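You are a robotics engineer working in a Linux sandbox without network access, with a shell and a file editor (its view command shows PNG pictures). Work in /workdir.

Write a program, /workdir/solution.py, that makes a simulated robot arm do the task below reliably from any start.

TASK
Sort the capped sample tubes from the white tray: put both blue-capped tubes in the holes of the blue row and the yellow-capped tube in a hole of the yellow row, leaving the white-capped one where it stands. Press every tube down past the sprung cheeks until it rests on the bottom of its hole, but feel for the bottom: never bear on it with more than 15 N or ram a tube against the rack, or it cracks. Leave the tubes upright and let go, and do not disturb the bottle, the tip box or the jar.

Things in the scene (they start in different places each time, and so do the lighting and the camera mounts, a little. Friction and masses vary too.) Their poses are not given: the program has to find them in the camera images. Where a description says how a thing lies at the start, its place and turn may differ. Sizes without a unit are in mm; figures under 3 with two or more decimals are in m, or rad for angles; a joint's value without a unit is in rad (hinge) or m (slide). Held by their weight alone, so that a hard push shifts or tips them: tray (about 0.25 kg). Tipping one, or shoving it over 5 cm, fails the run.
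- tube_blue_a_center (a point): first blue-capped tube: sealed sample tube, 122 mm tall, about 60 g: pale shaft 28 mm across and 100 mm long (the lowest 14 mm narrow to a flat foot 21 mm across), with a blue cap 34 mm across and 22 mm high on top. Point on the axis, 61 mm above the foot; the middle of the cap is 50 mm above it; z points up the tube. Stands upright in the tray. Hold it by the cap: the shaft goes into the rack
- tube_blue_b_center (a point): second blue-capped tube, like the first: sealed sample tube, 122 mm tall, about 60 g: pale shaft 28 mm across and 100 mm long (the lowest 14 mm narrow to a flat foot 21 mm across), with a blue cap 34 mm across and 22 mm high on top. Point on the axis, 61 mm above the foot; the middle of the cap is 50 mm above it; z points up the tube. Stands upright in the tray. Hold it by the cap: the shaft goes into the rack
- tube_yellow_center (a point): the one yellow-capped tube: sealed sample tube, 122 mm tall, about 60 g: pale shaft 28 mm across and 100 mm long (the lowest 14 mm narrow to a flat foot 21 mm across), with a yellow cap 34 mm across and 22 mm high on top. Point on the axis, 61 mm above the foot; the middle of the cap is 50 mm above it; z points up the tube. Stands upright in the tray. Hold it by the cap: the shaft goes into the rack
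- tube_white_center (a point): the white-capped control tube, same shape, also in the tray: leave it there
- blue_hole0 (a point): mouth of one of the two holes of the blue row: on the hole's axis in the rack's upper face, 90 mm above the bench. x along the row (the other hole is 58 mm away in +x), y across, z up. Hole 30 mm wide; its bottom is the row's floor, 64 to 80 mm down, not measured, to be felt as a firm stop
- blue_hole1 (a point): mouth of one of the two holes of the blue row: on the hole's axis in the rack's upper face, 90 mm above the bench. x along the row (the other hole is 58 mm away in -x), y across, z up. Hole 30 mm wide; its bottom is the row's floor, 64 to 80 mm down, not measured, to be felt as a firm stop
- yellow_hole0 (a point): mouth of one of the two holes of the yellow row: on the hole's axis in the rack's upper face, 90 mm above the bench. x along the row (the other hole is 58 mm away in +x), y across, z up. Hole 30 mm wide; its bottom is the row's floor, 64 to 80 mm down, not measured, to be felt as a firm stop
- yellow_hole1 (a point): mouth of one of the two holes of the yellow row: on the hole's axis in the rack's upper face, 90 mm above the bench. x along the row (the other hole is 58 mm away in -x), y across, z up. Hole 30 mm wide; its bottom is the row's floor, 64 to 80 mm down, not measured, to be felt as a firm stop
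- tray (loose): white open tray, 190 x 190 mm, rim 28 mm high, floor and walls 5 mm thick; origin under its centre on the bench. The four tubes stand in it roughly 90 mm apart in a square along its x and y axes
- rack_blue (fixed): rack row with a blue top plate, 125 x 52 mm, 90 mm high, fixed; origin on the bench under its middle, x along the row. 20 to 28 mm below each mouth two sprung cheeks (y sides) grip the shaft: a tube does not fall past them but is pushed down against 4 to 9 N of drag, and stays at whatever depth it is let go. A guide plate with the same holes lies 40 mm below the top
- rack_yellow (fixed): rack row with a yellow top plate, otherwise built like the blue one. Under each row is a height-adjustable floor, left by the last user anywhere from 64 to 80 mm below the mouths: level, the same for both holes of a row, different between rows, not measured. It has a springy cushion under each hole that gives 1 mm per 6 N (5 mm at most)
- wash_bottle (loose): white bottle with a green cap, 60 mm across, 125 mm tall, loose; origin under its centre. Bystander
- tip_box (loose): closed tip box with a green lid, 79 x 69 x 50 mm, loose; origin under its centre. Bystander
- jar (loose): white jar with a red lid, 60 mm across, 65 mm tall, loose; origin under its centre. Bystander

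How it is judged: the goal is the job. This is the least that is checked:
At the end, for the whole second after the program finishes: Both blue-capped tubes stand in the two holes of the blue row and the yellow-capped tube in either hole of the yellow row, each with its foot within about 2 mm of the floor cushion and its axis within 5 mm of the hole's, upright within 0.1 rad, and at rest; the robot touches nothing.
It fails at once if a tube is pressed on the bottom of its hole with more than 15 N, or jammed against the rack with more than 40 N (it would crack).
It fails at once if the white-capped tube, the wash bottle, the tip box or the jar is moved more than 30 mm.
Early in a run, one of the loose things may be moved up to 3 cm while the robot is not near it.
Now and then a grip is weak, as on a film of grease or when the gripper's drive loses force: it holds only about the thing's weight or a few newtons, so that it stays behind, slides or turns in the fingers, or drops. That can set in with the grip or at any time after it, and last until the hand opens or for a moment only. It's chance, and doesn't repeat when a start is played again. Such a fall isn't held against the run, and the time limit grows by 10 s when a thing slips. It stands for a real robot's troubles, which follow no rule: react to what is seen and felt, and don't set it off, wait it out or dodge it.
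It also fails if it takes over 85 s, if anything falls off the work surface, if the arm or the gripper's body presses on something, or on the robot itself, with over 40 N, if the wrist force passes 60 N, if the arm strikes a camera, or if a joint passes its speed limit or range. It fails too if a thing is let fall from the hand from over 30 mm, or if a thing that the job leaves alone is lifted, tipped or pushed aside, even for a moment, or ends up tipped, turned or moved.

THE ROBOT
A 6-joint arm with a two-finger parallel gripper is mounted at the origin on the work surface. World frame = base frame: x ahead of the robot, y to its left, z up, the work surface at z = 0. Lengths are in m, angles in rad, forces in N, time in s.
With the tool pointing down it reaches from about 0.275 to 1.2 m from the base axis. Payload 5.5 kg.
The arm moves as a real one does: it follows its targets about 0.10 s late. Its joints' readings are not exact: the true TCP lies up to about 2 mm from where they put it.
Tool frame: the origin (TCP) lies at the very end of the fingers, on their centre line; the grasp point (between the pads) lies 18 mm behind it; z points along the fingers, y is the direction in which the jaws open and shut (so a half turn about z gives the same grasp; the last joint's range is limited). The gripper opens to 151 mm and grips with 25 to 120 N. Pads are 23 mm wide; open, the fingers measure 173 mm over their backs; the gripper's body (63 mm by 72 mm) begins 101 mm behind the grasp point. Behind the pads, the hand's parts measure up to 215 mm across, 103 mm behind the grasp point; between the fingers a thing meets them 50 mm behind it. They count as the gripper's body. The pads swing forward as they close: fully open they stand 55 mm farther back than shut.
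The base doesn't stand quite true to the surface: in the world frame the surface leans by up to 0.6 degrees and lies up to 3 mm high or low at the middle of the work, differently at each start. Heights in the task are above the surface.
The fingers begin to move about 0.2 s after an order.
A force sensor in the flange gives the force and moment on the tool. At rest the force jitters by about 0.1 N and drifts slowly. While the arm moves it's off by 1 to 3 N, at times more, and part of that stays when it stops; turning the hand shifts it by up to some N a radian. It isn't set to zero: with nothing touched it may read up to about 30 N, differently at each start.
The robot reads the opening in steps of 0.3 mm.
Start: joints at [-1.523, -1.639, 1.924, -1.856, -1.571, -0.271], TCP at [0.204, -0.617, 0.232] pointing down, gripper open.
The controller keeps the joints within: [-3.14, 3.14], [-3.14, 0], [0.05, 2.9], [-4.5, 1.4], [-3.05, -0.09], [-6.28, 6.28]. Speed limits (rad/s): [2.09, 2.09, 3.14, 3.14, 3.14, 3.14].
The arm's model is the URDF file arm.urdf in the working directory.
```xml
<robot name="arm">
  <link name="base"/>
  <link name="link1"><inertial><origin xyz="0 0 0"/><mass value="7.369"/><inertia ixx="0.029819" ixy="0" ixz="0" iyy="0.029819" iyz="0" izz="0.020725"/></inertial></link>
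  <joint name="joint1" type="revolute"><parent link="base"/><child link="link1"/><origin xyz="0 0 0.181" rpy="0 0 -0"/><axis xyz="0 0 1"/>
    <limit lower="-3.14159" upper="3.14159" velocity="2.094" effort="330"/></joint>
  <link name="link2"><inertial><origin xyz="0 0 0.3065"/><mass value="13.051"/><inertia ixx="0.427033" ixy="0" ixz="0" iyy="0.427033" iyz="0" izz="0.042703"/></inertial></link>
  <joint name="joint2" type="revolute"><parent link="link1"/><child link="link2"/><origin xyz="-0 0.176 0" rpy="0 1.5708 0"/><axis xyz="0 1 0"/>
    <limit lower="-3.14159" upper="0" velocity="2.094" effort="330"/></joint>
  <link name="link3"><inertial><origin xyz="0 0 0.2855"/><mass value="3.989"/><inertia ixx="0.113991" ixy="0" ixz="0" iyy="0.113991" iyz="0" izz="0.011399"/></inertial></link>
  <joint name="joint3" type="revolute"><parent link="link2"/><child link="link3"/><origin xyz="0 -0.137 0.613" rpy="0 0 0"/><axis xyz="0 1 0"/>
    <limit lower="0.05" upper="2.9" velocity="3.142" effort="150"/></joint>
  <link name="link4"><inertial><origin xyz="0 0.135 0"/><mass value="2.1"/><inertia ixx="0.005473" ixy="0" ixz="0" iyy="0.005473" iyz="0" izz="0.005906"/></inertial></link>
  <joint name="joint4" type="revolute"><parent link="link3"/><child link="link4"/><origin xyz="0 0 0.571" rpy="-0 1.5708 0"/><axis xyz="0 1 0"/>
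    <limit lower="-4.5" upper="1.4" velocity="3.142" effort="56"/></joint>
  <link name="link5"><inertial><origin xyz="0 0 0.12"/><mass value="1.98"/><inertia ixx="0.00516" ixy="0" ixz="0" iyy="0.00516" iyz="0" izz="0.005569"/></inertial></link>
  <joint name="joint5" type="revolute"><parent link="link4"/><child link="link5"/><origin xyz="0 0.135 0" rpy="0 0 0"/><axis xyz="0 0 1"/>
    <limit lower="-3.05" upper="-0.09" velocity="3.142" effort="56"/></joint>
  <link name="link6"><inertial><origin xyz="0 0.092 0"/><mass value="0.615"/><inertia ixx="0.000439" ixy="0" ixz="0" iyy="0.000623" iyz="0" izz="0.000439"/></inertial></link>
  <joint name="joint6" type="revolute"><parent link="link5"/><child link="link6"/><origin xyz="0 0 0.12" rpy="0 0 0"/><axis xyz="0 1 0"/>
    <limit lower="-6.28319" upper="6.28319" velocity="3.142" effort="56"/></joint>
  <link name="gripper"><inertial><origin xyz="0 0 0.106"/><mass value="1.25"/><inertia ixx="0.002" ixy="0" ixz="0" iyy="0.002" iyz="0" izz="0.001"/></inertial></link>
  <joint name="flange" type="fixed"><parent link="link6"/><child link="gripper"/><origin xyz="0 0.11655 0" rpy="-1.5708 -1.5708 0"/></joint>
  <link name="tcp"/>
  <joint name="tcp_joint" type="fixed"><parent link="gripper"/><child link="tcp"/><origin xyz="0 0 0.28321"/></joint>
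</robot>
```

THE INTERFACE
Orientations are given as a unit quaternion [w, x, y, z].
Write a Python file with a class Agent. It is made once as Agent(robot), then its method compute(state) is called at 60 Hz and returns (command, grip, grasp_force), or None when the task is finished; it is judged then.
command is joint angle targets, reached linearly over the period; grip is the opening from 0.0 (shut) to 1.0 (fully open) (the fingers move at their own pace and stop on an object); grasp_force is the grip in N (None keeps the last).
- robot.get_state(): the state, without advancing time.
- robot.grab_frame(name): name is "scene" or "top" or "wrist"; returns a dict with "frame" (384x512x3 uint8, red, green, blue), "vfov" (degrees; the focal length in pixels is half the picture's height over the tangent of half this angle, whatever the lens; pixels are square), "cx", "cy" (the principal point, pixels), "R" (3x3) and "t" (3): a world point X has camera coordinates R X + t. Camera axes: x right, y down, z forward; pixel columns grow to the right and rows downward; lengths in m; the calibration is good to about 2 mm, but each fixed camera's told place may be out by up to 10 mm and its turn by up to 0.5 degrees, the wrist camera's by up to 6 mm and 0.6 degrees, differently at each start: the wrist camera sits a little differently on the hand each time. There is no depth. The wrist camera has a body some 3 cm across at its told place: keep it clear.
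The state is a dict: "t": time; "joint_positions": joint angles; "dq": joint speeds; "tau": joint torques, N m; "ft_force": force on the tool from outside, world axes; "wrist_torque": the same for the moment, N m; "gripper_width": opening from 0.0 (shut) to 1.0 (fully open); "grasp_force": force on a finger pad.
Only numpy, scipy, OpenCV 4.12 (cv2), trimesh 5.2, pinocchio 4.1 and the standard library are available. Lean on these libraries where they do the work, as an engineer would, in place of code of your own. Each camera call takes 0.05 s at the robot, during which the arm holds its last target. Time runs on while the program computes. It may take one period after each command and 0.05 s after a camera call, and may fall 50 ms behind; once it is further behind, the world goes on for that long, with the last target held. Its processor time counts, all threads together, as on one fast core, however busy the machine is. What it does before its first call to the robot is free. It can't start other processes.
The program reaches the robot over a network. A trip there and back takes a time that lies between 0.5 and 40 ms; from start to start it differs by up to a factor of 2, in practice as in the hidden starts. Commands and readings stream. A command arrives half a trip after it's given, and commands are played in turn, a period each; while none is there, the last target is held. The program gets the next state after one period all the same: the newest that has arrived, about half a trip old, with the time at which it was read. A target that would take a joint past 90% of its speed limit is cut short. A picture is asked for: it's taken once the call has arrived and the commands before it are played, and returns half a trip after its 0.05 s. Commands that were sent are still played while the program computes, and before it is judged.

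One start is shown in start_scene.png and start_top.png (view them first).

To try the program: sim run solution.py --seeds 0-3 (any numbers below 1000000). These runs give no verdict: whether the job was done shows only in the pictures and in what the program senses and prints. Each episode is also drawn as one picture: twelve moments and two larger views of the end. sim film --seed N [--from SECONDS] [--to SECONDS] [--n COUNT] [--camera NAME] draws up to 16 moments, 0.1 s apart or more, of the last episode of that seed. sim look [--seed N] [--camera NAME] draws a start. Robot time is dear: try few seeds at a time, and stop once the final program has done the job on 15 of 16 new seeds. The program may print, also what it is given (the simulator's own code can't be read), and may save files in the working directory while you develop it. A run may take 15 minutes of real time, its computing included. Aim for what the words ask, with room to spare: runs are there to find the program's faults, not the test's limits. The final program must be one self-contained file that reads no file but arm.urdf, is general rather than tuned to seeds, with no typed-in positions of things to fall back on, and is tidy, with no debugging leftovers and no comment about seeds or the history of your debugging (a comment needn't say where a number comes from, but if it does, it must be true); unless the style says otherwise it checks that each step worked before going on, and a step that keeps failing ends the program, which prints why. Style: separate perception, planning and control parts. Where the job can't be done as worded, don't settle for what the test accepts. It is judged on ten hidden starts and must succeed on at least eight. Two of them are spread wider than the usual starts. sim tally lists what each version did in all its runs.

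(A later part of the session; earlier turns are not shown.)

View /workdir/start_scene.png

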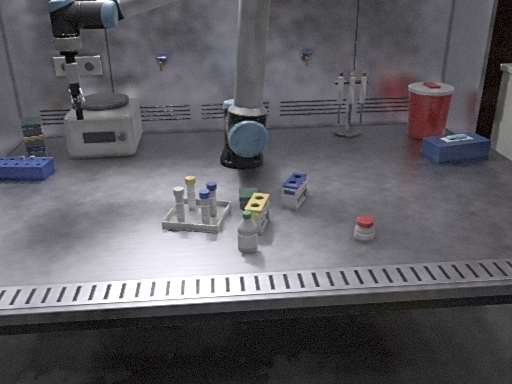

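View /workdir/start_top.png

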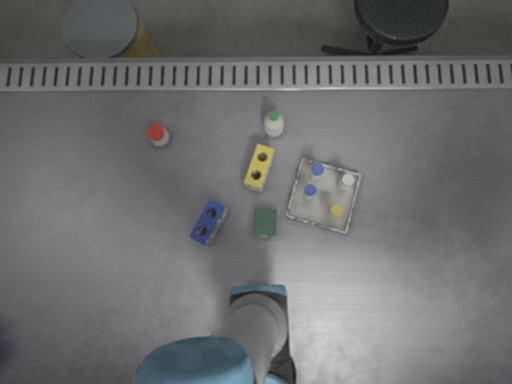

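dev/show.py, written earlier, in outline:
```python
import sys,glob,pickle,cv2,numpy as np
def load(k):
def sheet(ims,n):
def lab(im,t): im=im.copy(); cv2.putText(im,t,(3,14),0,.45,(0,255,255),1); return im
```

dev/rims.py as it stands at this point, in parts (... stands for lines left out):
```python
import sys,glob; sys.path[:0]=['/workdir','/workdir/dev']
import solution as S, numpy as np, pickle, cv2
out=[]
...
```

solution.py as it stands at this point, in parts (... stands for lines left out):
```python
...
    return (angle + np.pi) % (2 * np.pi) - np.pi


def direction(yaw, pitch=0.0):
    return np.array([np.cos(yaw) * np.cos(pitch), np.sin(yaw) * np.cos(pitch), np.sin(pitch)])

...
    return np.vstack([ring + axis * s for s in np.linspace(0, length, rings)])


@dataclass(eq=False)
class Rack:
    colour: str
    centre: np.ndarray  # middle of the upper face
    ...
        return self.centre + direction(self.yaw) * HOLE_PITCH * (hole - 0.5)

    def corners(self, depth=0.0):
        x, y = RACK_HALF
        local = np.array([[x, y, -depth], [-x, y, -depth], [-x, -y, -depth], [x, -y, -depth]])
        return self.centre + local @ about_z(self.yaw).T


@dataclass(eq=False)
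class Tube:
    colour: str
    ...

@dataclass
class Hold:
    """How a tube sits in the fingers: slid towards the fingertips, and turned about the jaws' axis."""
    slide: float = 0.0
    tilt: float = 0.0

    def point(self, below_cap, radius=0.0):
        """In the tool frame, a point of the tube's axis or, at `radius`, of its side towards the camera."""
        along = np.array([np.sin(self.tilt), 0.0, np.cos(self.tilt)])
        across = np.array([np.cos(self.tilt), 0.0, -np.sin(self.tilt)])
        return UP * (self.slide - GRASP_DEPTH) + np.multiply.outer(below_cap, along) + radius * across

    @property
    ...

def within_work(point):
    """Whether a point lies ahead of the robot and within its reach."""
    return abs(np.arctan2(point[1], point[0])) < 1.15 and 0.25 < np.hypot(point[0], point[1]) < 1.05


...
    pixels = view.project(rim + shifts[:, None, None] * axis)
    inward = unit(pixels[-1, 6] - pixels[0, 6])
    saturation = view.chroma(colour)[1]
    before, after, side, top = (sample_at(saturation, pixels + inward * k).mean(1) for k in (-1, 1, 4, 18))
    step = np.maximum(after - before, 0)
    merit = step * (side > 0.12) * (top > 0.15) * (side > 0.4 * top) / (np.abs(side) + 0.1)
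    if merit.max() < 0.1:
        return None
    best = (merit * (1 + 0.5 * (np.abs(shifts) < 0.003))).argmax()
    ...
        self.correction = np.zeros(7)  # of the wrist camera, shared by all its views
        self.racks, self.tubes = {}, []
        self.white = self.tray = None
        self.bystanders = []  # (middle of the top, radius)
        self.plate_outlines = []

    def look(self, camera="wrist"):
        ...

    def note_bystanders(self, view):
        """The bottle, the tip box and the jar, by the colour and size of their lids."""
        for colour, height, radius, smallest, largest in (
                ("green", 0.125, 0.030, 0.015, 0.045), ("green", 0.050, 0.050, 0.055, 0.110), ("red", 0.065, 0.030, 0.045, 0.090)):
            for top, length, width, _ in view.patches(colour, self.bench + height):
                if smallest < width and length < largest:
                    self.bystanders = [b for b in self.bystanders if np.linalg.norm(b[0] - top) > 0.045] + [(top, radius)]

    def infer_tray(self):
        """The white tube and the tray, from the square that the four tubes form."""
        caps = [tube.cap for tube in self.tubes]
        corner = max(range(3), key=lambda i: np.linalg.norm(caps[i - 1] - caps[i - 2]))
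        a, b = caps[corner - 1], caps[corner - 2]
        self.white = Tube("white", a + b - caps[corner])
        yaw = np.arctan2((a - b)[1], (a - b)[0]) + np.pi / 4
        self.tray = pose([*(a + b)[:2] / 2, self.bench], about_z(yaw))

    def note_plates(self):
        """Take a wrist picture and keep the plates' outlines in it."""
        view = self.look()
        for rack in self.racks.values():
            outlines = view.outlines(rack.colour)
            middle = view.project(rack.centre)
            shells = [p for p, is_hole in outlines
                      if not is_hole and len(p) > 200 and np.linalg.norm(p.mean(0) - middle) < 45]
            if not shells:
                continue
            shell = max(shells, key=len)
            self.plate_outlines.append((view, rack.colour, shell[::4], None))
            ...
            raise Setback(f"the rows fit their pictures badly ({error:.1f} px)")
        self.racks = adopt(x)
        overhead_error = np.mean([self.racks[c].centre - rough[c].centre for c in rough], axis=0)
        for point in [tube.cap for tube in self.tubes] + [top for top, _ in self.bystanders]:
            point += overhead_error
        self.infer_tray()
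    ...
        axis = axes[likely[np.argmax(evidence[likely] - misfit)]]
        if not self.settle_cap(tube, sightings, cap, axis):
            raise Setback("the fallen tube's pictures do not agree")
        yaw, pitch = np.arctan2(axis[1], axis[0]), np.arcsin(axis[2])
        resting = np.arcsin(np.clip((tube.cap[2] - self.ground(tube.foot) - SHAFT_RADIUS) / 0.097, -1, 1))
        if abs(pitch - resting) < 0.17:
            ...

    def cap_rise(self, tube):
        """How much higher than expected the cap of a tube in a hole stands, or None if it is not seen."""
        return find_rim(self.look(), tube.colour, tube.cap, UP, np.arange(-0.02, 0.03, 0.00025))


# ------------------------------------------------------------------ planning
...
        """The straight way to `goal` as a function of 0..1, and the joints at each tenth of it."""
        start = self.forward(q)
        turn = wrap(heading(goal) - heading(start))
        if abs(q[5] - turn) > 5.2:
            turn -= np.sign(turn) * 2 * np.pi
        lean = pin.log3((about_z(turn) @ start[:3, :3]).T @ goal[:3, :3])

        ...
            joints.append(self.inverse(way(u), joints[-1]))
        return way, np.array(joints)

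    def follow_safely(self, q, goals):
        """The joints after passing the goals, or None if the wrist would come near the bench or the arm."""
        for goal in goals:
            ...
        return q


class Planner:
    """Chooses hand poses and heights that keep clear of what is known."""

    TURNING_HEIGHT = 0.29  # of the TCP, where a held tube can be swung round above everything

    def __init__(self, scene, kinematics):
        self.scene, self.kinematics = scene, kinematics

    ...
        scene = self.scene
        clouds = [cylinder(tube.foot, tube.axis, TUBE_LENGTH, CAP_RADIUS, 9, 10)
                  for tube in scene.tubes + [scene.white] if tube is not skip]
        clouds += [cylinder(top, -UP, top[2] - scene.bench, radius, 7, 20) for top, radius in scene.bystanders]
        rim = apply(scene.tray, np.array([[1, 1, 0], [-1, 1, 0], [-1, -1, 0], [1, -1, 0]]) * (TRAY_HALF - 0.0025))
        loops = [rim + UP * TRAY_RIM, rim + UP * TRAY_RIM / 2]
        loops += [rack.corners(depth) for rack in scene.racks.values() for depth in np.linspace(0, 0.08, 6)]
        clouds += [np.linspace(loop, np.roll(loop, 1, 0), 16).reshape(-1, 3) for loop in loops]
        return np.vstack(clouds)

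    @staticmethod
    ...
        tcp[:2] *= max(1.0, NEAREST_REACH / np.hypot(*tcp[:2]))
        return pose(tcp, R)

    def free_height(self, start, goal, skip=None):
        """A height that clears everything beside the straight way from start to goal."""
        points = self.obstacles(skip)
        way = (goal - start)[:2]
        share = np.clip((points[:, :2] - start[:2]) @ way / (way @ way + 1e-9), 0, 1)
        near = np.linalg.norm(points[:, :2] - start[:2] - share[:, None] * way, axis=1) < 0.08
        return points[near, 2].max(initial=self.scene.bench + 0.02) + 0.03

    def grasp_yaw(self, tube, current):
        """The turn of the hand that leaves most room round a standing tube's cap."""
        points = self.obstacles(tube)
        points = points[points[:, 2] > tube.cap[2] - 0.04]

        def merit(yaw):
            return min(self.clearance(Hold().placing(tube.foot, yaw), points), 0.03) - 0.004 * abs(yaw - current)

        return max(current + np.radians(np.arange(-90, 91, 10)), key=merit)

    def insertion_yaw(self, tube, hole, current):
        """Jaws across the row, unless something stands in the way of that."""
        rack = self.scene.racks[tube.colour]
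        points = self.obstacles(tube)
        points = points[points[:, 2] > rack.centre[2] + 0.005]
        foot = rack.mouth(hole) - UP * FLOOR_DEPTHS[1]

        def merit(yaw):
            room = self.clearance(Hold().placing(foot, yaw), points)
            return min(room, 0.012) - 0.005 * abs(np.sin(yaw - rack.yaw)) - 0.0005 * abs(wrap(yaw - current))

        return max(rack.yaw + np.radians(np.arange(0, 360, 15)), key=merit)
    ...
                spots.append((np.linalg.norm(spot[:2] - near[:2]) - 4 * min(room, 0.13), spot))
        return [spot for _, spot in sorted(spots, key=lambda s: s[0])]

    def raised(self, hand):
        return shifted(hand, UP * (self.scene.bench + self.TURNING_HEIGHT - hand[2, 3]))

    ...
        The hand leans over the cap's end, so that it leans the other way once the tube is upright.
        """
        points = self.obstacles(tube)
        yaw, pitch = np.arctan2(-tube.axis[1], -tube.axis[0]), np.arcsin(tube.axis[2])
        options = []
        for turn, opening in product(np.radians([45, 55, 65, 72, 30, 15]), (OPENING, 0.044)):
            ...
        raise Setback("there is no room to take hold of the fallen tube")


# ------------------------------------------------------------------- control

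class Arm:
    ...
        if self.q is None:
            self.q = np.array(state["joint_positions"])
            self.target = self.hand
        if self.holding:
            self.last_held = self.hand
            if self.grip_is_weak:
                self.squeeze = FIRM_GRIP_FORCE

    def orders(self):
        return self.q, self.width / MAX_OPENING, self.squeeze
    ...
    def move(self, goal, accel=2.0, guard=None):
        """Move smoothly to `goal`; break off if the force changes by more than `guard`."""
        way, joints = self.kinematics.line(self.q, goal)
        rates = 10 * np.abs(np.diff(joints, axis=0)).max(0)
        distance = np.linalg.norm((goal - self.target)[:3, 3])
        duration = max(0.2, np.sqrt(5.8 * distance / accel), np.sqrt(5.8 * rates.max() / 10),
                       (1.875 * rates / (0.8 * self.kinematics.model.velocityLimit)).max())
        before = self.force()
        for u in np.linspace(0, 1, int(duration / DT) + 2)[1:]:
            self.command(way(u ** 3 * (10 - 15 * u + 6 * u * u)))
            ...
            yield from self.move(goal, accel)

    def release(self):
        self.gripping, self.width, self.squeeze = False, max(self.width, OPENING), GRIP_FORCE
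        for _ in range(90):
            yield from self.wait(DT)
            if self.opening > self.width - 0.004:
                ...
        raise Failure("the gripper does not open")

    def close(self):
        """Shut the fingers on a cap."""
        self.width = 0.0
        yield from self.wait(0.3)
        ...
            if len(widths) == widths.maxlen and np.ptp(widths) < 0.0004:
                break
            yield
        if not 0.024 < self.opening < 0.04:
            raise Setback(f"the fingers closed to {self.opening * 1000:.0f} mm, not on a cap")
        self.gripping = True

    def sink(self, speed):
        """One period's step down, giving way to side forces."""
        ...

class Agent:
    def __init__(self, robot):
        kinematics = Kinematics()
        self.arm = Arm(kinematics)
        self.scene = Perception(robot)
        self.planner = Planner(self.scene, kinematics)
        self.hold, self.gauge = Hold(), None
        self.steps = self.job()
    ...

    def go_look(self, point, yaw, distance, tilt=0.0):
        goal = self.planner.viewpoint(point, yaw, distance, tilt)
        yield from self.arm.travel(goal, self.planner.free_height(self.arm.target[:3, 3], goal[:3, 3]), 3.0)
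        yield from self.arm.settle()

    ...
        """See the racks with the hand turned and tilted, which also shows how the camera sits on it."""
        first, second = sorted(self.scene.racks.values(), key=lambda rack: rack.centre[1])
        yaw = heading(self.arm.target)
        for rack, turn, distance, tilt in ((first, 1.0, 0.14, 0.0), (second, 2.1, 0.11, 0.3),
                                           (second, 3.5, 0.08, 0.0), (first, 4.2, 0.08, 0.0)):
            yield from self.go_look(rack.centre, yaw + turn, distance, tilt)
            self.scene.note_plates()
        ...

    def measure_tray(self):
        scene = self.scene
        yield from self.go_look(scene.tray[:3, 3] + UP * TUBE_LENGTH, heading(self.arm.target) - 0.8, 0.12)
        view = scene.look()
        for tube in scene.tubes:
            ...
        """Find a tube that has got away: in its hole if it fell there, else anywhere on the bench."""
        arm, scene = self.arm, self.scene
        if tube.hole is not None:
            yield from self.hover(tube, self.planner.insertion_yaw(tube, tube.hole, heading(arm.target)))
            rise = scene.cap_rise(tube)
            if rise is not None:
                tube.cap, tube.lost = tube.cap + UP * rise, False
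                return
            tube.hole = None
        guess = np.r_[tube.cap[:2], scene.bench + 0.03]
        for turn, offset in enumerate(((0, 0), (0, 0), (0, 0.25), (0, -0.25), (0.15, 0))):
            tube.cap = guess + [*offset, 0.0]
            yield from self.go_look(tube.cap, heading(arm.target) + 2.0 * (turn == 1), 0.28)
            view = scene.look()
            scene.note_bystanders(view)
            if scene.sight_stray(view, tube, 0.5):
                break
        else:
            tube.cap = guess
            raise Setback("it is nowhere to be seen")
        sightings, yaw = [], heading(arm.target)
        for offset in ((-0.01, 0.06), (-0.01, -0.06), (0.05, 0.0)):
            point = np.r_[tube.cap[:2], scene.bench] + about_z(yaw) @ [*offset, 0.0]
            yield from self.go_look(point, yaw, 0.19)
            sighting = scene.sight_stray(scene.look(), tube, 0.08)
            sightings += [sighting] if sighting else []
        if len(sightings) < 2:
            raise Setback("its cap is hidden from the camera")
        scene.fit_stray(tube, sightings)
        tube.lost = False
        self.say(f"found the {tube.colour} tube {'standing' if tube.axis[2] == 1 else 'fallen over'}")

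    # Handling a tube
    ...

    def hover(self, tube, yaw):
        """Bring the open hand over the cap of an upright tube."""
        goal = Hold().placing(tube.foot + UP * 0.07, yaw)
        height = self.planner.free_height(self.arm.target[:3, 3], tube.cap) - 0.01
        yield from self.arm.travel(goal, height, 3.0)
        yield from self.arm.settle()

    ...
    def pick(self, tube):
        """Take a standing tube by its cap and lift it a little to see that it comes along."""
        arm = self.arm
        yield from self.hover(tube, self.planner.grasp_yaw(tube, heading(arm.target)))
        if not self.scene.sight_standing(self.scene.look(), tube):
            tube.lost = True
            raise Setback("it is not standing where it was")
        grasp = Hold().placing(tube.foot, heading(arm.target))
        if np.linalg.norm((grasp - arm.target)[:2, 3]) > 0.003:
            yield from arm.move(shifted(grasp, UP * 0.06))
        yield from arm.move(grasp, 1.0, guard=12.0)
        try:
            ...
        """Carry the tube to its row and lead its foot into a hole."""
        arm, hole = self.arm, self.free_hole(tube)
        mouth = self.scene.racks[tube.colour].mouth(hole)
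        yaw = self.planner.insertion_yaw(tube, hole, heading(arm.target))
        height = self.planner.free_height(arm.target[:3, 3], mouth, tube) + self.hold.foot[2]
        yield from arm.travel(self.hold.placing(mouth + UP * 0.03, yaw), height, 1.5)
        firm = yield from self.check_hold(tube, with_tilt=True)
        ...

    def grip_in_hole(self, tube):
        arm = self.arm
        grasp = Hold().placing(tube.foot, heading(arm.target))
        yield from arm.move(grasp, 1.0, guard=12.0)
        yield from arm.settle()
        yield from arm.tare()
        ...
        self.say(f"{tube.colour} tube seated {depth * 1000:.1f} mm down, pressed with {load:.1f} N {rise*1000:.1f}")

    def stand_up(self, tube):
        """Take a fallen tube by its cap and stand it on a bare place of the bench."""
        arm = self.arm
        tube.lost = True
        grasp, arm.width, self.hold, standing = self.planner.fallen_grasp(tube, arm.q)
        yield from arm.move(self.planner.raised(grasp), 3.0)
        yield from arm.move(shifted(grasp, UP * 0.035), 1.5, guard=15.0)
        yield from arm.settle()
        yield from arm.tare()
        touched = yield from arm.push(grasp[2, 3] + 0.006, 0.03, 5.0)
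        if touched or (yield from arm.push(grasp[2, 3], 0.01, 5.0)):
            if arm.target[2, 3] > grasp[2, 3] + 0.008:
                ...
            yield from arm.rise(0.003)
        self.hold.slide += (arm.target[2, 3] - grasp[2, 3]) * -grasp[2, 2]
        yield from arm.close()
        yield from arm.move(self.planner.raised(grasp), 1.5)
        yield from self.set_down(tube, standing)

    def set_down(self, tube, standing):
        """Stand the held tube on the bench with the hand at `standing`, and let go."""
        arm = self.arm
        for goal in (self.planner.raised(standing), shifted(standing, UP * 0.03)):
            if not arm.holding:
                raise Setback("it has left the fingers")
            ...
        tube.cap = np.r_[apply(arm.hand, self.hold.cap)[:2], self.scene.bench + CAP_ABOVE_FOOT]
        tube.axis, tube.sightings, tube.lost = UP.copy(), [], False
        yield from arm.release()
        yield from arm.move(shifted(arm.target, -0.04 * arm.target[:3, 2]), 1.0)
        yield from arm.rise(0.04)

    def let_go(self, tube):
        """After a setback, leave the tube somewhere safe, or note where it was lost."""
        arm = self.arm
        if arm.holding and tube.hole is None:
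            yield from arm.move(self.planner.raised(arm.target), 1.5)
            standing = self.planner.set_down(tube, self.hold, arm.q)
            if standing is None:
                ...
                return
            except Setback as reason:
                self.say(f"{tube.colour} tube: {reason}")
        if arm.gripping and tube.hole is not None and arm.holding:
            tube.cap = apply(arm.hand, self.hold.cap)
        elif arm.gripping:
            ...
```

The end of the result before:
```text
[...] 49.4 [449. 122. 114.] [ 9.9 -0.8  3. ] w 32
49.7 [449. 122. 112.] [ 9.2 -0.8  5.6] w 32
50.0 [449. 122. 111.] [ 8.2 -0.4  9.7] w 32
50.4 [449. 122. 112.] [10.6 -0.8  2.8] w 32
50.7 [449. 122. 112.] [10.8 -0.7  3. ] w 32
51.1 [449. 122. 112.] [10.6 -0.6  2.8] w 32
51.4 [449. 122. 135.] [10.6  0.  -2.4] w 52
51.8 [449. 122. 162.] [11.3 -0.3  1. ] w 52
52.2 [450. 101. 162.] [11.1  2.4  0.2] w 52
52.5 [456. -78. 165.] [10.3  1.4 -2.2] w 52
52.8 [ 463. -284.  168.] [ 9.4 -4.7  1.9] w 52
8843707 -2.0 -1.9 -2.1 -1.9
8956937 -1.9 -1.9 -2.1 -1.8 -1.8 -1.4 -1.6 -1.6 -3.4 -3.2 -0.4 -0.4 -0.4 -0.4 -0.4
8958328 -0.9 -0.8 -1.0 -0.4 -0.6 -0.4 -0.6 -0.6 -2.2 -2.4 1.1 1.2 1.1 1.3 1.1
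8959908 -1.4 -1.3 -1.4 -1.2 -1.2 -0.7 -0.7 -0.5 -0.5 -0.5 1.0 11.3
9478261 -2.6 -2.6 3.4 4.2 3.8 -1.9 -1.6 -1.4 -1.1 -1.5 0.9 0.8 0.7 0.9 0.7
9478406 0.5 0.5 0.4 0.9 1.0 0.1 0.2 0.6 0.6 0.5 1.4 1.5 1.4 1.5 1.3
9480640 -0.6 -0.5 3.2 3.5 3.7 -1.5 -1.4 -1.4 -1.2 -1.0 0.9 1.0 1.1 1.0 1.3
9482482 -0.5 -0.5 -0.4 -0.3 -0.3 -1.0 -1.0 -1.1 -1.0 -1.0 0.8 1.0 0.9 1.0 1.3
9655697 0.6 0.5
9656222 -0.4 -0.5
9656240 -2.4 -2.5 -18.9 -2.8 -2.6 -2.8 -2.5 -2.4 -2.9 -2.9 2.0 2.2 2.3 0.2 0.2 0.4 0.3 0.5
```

```bash
cd /workdir; python - <<'E'
s=open('solution.py').read()
def rep(a,b,n=1):
    global s
    assert s.count(a)>=1,a
    if n==1: assert s.count(a)==1,a
    s=s.replace(a,b)
# rim
rep('''    before, after, side, top = (sample_at(saturation, pixels + inward * k).mean(1) for k in (-1, 1, 4, 18))
    step = np.maximum(after - before, 0)
    merit = step * (side > 0.12) * (top > 0.15) * (side > 0.4 * top) / (np.abs(side) + 0.1)
    if merit.max() < 0.1:''','''    shaft, before, after, side, top = (sample_at(saturation, pixels + inward * k).mean(1) for k in (-4, -1, 1, 4, 18))
    step = np.maximum(after - before, 0)
    merit = step * (top > 0.15) * (side > 0.3 * top) / (np.abs(shaft) + np.abs(side) + 0.05)
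    if merit.max() < 0.1:''')
rep('''        return find_rim(self.look(), tube.colour, tube.cap, UP, np.arange(-0.02, 0.03, 0.00025))
''','''        view = self.look()
        rise = find_rim(view, tube.colour, tube.cap, UP, np.arange(-0.02, 0.03, 0.00025))
        if rise is None:
            return None
        lid = cylinder(tube.cap + UP * (rise + CAP_HEIGHT / 2), -UP, CAP_HEIGHT / 2, CAP_RADIUS / 2, rings=3)
        coloured = sample_at(view.chroma(tube.colour)[1], view.project(lid)[None]) > 0.1
        return rise if coloured.mean() > 0.8 else None
''')
# hold on the shaft
rep('''    """How a tube sits in the fingers: slid towards the fingertips, and turned about the jaws' axis."""
    slide: float = 0.0
    tilt: float = 0.0
''','''    """How a tube sits in the fingers."""
    slide: float = 0.0  # towards the fingertips
    tilt: float = 0.0  # about the jaws' axis
    station: float = 0.0  # how far below the middle of the cap it is gripped
''')
rep("np.multiply.outer(below_cap, along)","np.multiply.outer(below_cap - self.station, along)")
# bystanders
rep('''@dataclass
class Hold:''','''@dataclass(eq=False)
class Bystander:
    top: np.ndarray  # middle of its lid
    outline: np.ndarray  # seen from above, about `top`


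@dataclass
class Hold:''')
rep("        self.bystanders = []  # (middle of the top, radius)\n","        self.bystanders = []\n")
a=s.index('''        for colour, height, radius, smallest, largest in (''');b=s.index("    def infer_tray")
s=s[:a]+'''        round_body = cylinder(np.zeros(3), UP, 0.0, 0.030, 1, 20)
        for colour, height, least, most, outline in (("green", 0.125, 0.020, 0.045, round_body),
                                                     ("green", 0.050, 0.062, 0.100, edges(rectangle(0.0395, 0.0345), 8)),
                                                     ("red", 0.065, 0.048, 0.085, round_body)):
            for top, length, width, yaw in view.patches(colour, self.bench + height):
                if least < width and length < most:
                    self.bystanders = [b for b in self.bystanders if np.linalg.norm(b.top - top) > 0.045]
                    self.bystanders.append(Bystander(top, outline @ about_z(yaw).T))

'''+s[b:]
rep("[top for top, _ in self.bystanders]","[b.top for b in self.bystanders]")
rep('''@dataclass(eq=False)
class Rack:''','''def rectangle(x, y):
    return np.array([[x, y, 0.0], [-x, y, 0.0], [-x, -y, 0.0], [x, -y, 0.0]])


def edges(corners, count):
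    """Points along the sides of a polygon."""
    return np.linspace(corners, np.roll(corners, 1, 0), count, endpoint=False).reshape(-1, 3)


@dataclass(eq=False)
class Rack:''')
rep('''        x, y = RACK_HALF
        local = np.array([[x, y, -depth], [-x, y, -depth], [-x, -y, -depth], [x, -y, -depth]])
        return self.centre + local @ about_z(self.yaw).T
''','''        return self.centre - UP * depth + rectangle(*RACK_HALF) @ about_z(self.yaw).T
''')
a=s.index('''        clouds += [cylinder(top, -UP''');b=s.index("        return np.vstack(clouds)")
s=s[:a]+'''        clouds += [b.top + b.outline - UP * drop for b in scene.bystanders
                   for drop in np.arange(0, b.top[2] - scene.bench, 0.018)]
        rim = apply(scene.tray, edges(rectangle(TRAY_HALF - 0.0025, TRAY_HALF - 0.0025), 16))
        clouds += [rim + UP * TRAY_RIM, rim + UP * TRAY_RIM / 2]
        clouds += [edges(rack.corners(depth), 12) for rack in scene.racks.values() for depth in np.linspace(0, 0.08, 6)]
'''+s[b:]
# last joint
rep('''        if abs(q[5] - turn) > 5.2:
''','''        if abs(q[5] + azimuth(goal[:3, 3]) - azimuth(start[:3, 3]) - turn) > 5.8:
''')
rep('''def direction(yaw''','''def azimuth(v):
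    return np.arctan2(v[1], v[0])


def direction(yaw''')
rep("abs(np.arctan2(point[1], point[0]))","abs(azimuth(point))")
rep("np.arctan2((a - b)[1], (a - b)[0])","azimuth(a - b)")
rep("np.arctan2(axis[1], axis[0])","azimuth(axis)")
rep("np.arctan2(-tube.axis[1], -tube.axis[0])","azimuth(-tube.axis)")
a=s.index("    def follow_safely");b=s.index("class Planner")
s=s[:a]+'''    def duration(self, joints, distance, accel):
        """The time a minimum-jerk move along a `line` needs."""
        rates = 10 * np.abs(np.diff(joints, axis=0)).max(0)
        return max(0.2, np.sqrt(5.8 * distance / accel), np.sqrt(5.8 * rates.max() / 10),
                   (1.875 * rates / (0.85 * self.model.velocityLimit)).max())

    def follow_safely(self, q, goals):
        """The joints after passing the goals, or None if the wrist would come near the bench or the arm."""
        for goal in goals:
            try:
                joints = self.line(q, goal)[1]
            except Setback:
                return None
            for q in joints[2::2]:
                self.forward(q)
                wrist = np.array([self.data.oMi[i].translation for i in (4, 5, 6)])
                if wrist[:, 2].min() < 0.21 or np.hypot(*wrist[:, :2].T).min() < 0.25 or abs(q[4] + np.pi / 2) > 1.1:
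                    return None
        return q

    def easy_yaw(self, q, point):
        """The hand's yaw over `point` that turns the last joint only to bring it back from far out."""
        hand = self.forward(q)
        return heading(hand) + azimuth(point) - azimuth(hand[:3, 3]) + q[5] - np.clip(q[5], -1.5, 1.5)


'''+s[b:]
rep("    def duration(self, joints, distance, accel):","    def duration(self, joints, distance, accel):")
rep('''        rates = 10 * np.abs(np.diff(joints, axis=0)).max(0)
        distance = np.linalg.norm((goal - self.target)[:3, 3])
        duration = max(0.2, np.sqrt(5.8 * distance / accel), np.sqrt(5.8 * rates.max() / 10),
                       (1.875 * rates / (0.8 * self.kinematics.model.velocityLimit)).max())
''','''        duration = self.kinematics.duration(joints, np.linalg.norm((goal - self.target)[:3, 3]), accel)
''')
rep('''    TURNING_HEIGHT = 0.29  # of the TCP, where a held tube can be swung round above everything

''','')
rep('''    def grasp_yaw(self, tube, current):
        """The turn of the hand that leaves most room round a standing tube's cap."""
''','''    def grasp_yaw(self, tube, q):
        """The turn of the hand that leaves most room round a standing tube's cap."""
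        easy = self.kinematics.easy_yaw(q, tube.cap)
''')
rep("0.004 * abs(yaw - current)","0.004 * abs(yaw - easy)")
rep("max(current + np.radians","max(easy + np.radians")
rep("def insertion_yaw(self, tube, hole, current):","def insertion_yaw(self, tube, hole, q):")
rep('''        foot = rack.mouth(hole) - UP * FLOOR_DEPTHS[1]
''','''        foot = rack.mouth(hole) - UP * FLOOR_DEPTHS[1]
        easy = self.kinematics.easy_yaw(q, foot)
''')
rep("abs(wrap(yaw - current))","abs(wrap(yaw - easy))")
rep("insertion_yaw(tube, tube.hole, heading(arm.target))","insertion_yaw(tube, tube.hole, arm.q)")
rep("insertion_yaw(tube, hole, heading(arm.target))","insertion_yaw(tube, hole, arm.q)")
rep("grasp_yaw(tube, heading(arm.target))","grasp_yaw(tube, arm.q)")
rep('''    def free_height(self, start, goal, skip=None):
        """A height that clears everything beside the straight way from start to goal."""
        points = self.obstacles(skip)
''','''    def safe_height(self):
        """A height that clears everything."""
        return self.obstacles()[:, 2].max() + 0.025

    def carry_height(self, tube, start, goal):
        """A height for the tube's foot that clears everything beside the straight way from start to goal."""
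        points = self.obstacles(tube)
''')
rep("self.planner.free_height(self.arm.target[:3, 3], goal[:3, 3])","self.planner.safe_height()")
rep('''        height = self.planner.free_height(self.arm.target[:3, 3], tube.cap) - 0.01
        yield from self.arm.travel(goal, height, 3.0)''','''        yield from self.arm.travel(goal, self.planner.safe_height(), 3.0)''')
rep("self.planner.free_height(arm.target[:3, 3], mouth, tube)","self.planner.carry_height(tube, arm.target[:3, 3], mouth)")
a=s.index("    def raised(self, hand)");b=s.index("# ------------------------------------------------------------------- control")
s=s[:a]+'''    def raised(self, hand, hold):
        """The hand straight above where it is, with the held tube above everything."""
        lowest = apply(hand, np.array([hold.cap, hold.foot, np.zeros(3)]))[:, 2].min()
        return shifted(hand, UP * (self.scene.bench + 0.175 - lowest))

    def set_down(self, tube, hold, q):
        """A hand pose that stands the held tube on a bare place and can be reached from q, or None."""
        hand, points = self.kinematics.forward(q), self.obstacles(tube)
        for spot in self.free_spots(tube, hand[:3, 3])[:40:4]:
            easy = self.kinematics.easy_yaw(q, spot)
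            for turn in sorted(np.radians(np.arange(-180, 180, 30)), key=abs):
                goal = hold.placing(spot, easy + turn)
                if (min(self.clearance(shifted(goal, UP * h), points) for h in (0.0, 0.06)) > 0.025
                        and self.kinematics.follow_safely(q, [self.raised(goal, hold), goal]) is not None):
                    return goal
        return None

    def fallen_grasp(self, tube, q):
        """How to take a fallen tube and stand it up, as (grasp, opening, hold, standing pose).

        The hand leans over the cap's end, so that it leans the other way once the tube is upright.
        It takes the cap, or the shaft if there is no room round the cap.
        """
        points = self.obstacles(tube)
        points = points[np.linalg.norm((points - tube.cap)[:, :2], axis=1) < 0.45]
        yaw, pitch = azimuth(-tube.axis), np.arcsin(tube.axis[2])
        grips = [(0.0, turn) for turn in (15, 30, 45, 55, 65, 72)] + list(product((0.048, 0.07), (55, 65, 72)))
        options = []
        for (station, turn), gap in product(grips, (0.009, 0.004)):
            tilt = np.pi / 2 - pitch - np.radians(turn)
            if not -0.5 < tilt < 0.9:
                continue
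            R, middle = downward(yaw, tilt), tube.cap - tube.axis * station
            opening = 2 * ((SHAFT_RADIUS if station else CAP_RADIUS) + gap)
            height = middle[2] - self.scene.ground(middle)
            depth = min(GRASP_DEPTH, (height - 0.001 - 0.012 * abs(np.sin(tilt))) / np.cos(tilt))
            grasp = pose(middle + R[:, 2] * depth, R)
            room = min(self.clearance(shifted(grasp, UP * h), points, opening) for h in np.arange(0, 0.13, 0.03))
            merit = min(room, 0.012) + 0.3 * gap - 0.005 * abs(tilt - 0.6) - 0.06 * station
            if room > -0.003:
                options.append((merit, grasp, opening, Hold(GRASP_DEPTH - depth, np.radians(turn), station)))
        for _, grasp, opening, hold in sorted(options, key=lambda o: -o[0]):
            above = self.raised(grasp, hold)
            lifted = self.kinematics.follow_safely(q, [above, grasp, above])
            standing = None if lifted is None else self.set_down(tube, hold, lifted)
            if standing is not None:
                return grasp, opening, hold, standing
        raise Setback("there is no room to take hold of it")


'''+s[b:]
rep('''        if self.holding:
            self.last_held = self.hand
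            if self.grip_is_weak:
                self.squeeze = FIRM_GRIP_FORCE
''','''        if self.holding and state["grasp_force"] > 0.5:
            self.last_held = self.hand
        if self.holding and self.grip_is_weak:
            self.squeeze = FIRM_GRIP_FORCE
''')
rep('''        self.gripping, self.width, self.squeeze = False, max(self.width, OPENING), GRIP_FORCE
''','''        self.gripping, self.width, self.squeeze = False, OPENING, GRIP_FORCE
''')
rep("        if not 0.024 < self.opening < 0.04:","        if not 0.022 < self.opening < 0.04:")
rep('''        """Shut the fingers on a cap."""''','''        """Shut the fingers on a tube."""''')
rep("mm, not on a cap","mm, not on the tube")
rep("        self.gripping = True\n","        self.gripping, self.last_held = True, self.hand\n")
rep('''((first, 1.0, 0.14, 0.0), (second, 2.1, 0.11, 0.3),
                                           (second, 3.5, 0.08, 0.0), (first, 4.2, 0.08, 0.0))''','''((first, 0.0, 0.14, 0.0), (second, 1.2, 0.11, 0.3),
                                           (second, 2.5, 0.08, 0.0), (first, 3.2, 0.08, 0.0))''')
rep("heading(self.arm.target) - 0.8, 0.12)","heading(self.arm.target) - 1.4, 0.12)")
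a=s.index("        guess = np.r_[tube.cap[:2]");b=s.index("        sightings, yaw = []")
s=s[:a]+'''        guess = np.r_[tube.cap[:2], scene.bench + 0.03]
        yield from arm.rise(max(self.planner.safe_height() - arm.target[2, 3], 0.0), 3.0)
        arm.width = MAX_OPENING  # out of the picture
        yaw = self.kinematics.easy_yaw(arm.q, guess)
        for offset, turn in ((0.0, 0.0), (0.0, 1.6), (0.2, 1.6), (-0.2, 1.6)):
            tube.cap = guess + [0.0, offset, 0.0]
            yield from self.go_look(tube.cap + 0.06 * direction(yaw + turn) * -1, yaw + turn, 0.32)
            view = scene.look()
            scene.note_bystanders(view)
            if scene.sight_stray(view, tube, 0.6):
                break
        else:
            tube.cap = guess
            raise Setback("it is nowhere to be seen")
'''.replace("+ 0.06 * direction(yaw + turn) * -1","- 0.05 * direction(yaw + turn)")+s[b:]
rep('''        scene.fit_stray(tube, sightings)
        tube.lost = False
''','''        scene.note_bystanders(sightings[-1][0])
        scene.fit_stray(tube, sightings)
        tube.lost = False
''')
rep('''        kinematics = Kinematics()
        self.arm = Arm(kinematics)
        self.scene = Perception(robot)
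        self.planner = Planner(self.scene, kinematics)''','''        self.kinematics = Kinematics()
        self.arm = Arm(self.kinematics)
        self.scene = Perception(robot)
        self.planner = Planner(self.scene, self.kinematics)''')
rep('''        goal = Hold().placing(tube.foot + UP * 0.07, yaw)
''','''        self.arm.width = OPENING
        goal = Hold().placing(tube.foot + UP * 0.07, yaw)
''')
rep('''        yield from arm.move(self.planner.raised(grasp), 3.0)
        yield from arm.move(shifted(grasp, UP * 0.035), 1.5, guard=15.0)
        yield from arm.settle()
        yield from arm.tare()
        touched = yield from arm.push(grasp[2, 3] + 0.006, 0.03, 5.0)''','''        above = self.planner.raised(grasp, self.hold)
        yield from arm.move(above, 3.0)
        yield from arm.move(shifted(grasp, UP * 0.045), 2.0, guard=15.0)
        yield from arm.settle()
        yield from arm.tare()
        touched = yield from arm.push(grasp[2, 3] + 0.005, 0.04, 5.0)''')
rep('''        yield from arm.move(self.planner.raised(grasp), 1.5)
        yield from self.set_down''','''        yield from arm.move(above, 1.5)
        yield from self.set_down''')
rep('''"""Take a fallen tube by its cap and stand it''','''"""Take a fallen tube and stand it''')
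rep("(self.planner.raised(standing), shifted(standing, UP * 0.03))","(self.planner.raised(standing, self.hold), shifted(standing, UP * 0.025))")
rep('''        yield from arm.move(shifted(arm.target, -0.04 * arm.target[:3, 2]), 1.0)
        yield from arm.rise(0.04)
''','''        yield from arm.move(shifted(arm.target, -0.045 * arm.target[:3, 2]), 1.5)
''')
rep("self.planner.raised(arm.target), 1.5)","self.planner.raised(arm.target, self.hold), 1.5)")
a=s.index("        if arm.gripping and tube.hole is not None and arm.holding")
s=s[:a]+'''        if arm.holding:
            tube.cap = apply(arm.hand, self.hold.cap)
        elif arm.gripping:
            hole = self.free_hole(tube) if tube.hole is None else tube.hole
            mouth = self.scene.racks[tube.colour].mouth(hole)
            tube.cap, tube.axis, tube.lost = apply(arm.last_held, self.hold.cap), UP.copy(), True
            if np.linalg.norm((tube.cap - mouth)[:2]) < 0.01:
                tube.hole, tube.cap = hole, mouth + UP * (CAP_ABOVE_FOOT - CHEEK_DEPTH)
        elif tube.hole is not None:
            tube.lost = True
        yield from arm.release()
'''
rep('''        grasp = Hold().placing(tube.foot, heading(arm.target))
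        yield from arm.move(grasp, 1.0, guard=12.0)
        yield from arm.settle()''','''        grasp = Hold().placing(tube.foot, heading(arm.target))
        yield from arm.move(grasp, 1.0, guard=12.0)
        yield from arm.settle()''')
open('solution.py','w').write(s)
E
python dev/rims.py
cat > dev/stray.py <<'E'
import sys,time; sys.path[:0]=['/workdir','/workdir/dev']
import solution as S, numpy as np, cv2
from show import *
class R:
    def grab_frame(s,n): return s.f
ims=[]
for k in sys.argv[1:]:
    D=load(k); r=R(); P=S.Perception(r); sh=D['shots']; K=S.Kinematics(); PL=S.Planner(P,K)
    r.f=sh[0]; P.survey()
    for f in sh[1:5]: r.f=f; P.note_plates()
    P.calibrate()
    r.f=sh[5]; v=P.look(); [P.sight_standing(v,t) for t in P.tubes]; P.infer_tray(); P.note_bystanders(v)
    t=P.tubes[0]; t.lost=True; t.cap[2]=.03; F=[f for f in sh if f['why'][0]=='find']; ss=[]
    for f in F:
        r.f=f; v=P.look(); P.note_bystanders(v); g=P.sight_stray(v,t,.08 if ss else .6)
        if g: ss.append(g); last=f
        if len(ss)==4: break
    t0=time.time(); P.fit_stray(t,ss[1:]); print(t.cap,t.axis,P.bench,time.time()-t0)
    q=K.inverse(last['hand'],np.array([0,-1.5,1.9,-1.9,-1.57,0])); t0=time.time()
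    try: g,o,h,st=PL.fallen_grasp(t,q); print(o,h,g[:3,3],st[:3,3],time.time()-t0)
    except S.Setback as e: print(e,time.time()-t0)
    for v,_ in ss[:3:2]:
        im=cv2.resize(np.clip(v.image[...,::-1],0,255).astype('u1'),None,fx=1.5,fy=1.5)
        for p in v.project(PL.obstacles()): cv2.circle(im,tuple(np.clip(p*1.5,-1e4,1e4).astype(int).tolist()),1,(0,0,255),-1)
        ims.append(im)
cv2.imwrite('m.png',sheet(ims,2))
E
OMP_NUM_THREADS=1 python dev/stray.py 9655697 9656240
```

View /workdir/m.png

```text
8843707 -2.1 -1.9 -2.0 -1.9
8956937 -1.9 -1.9 -2.1 -1.8 -1.8 -1.4 -1.6 -1.6 -3.4 -3.2 -0.4 -0.3 -0.4 -0.4 -0.3
8958328 -0.9 -0.8 -1.0 -0.4 -0.6 -0.3 -0.4 -0.5 -2.2 -2.4 1.2 1.3 1.1 1.3 1.1
8959908 -1.5 -1.4 -1.4 -1.2 -1.2 -0.8 -0.7 -0.5 -0.5 -0.5 1.0 11.4
9478261 -2.6 -2.6 3.4 4.2 3.8 -1.9 -1.8 -1.4 -1.1 -1.5 0.9 0.8 0.7 0.9 0.7
9478406 0.5 0.5 0.5 0.9 1.0 0.2 0.3 0.6 0.6 0.5 1.4 1.6 1.5 1.5 1.4
9480640 -0.6 -0.5 3.2 3.5 3.7 -1.5 -1.5 -1.4 -1.2 -1.0 1.0 1.2 1.1 1.1 1.4
9482482 -0.5 -0.5 -0.3 -0.3 -0.3 -1.2 -1.1 -1.1 -1.0 -1.0 0.9 1.1 0.9 1.0 1.3
9655697 0.5 0.5
9656222 -0.4 -0.4
9656240 -2.4 -2.6 -18.9 -2.7 -2.6 -2.7 -2.5 -2.4 -2.9 -2.9 2.1 2.2 2.3 0.4 0.4 0.5 0.4 0.5
[ 0.42974965 -0.02045994  0.01396333] [-0.99250722 -0.12186456 -0.00885664] 0.0008224205079756242 0.10821890830993652
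there is no room to take hold of it 0.08330869674682617
[ 0.61083971 -0.1798095   0.01796913] [ 0.97534511  0.2162288  -0.04412515] 0.0032492704914718062 0.08227086067199707
0.052000000000000005 Hold(slide=np.float64(0.011917350898955837), tilt=np.float64(0.9599310885968813), station=0.0) [ 0.60603277 -0.18087518  0.01155923] [ 0.66001754 -0.18252124  0.10961325] 0.10810732841491699
```

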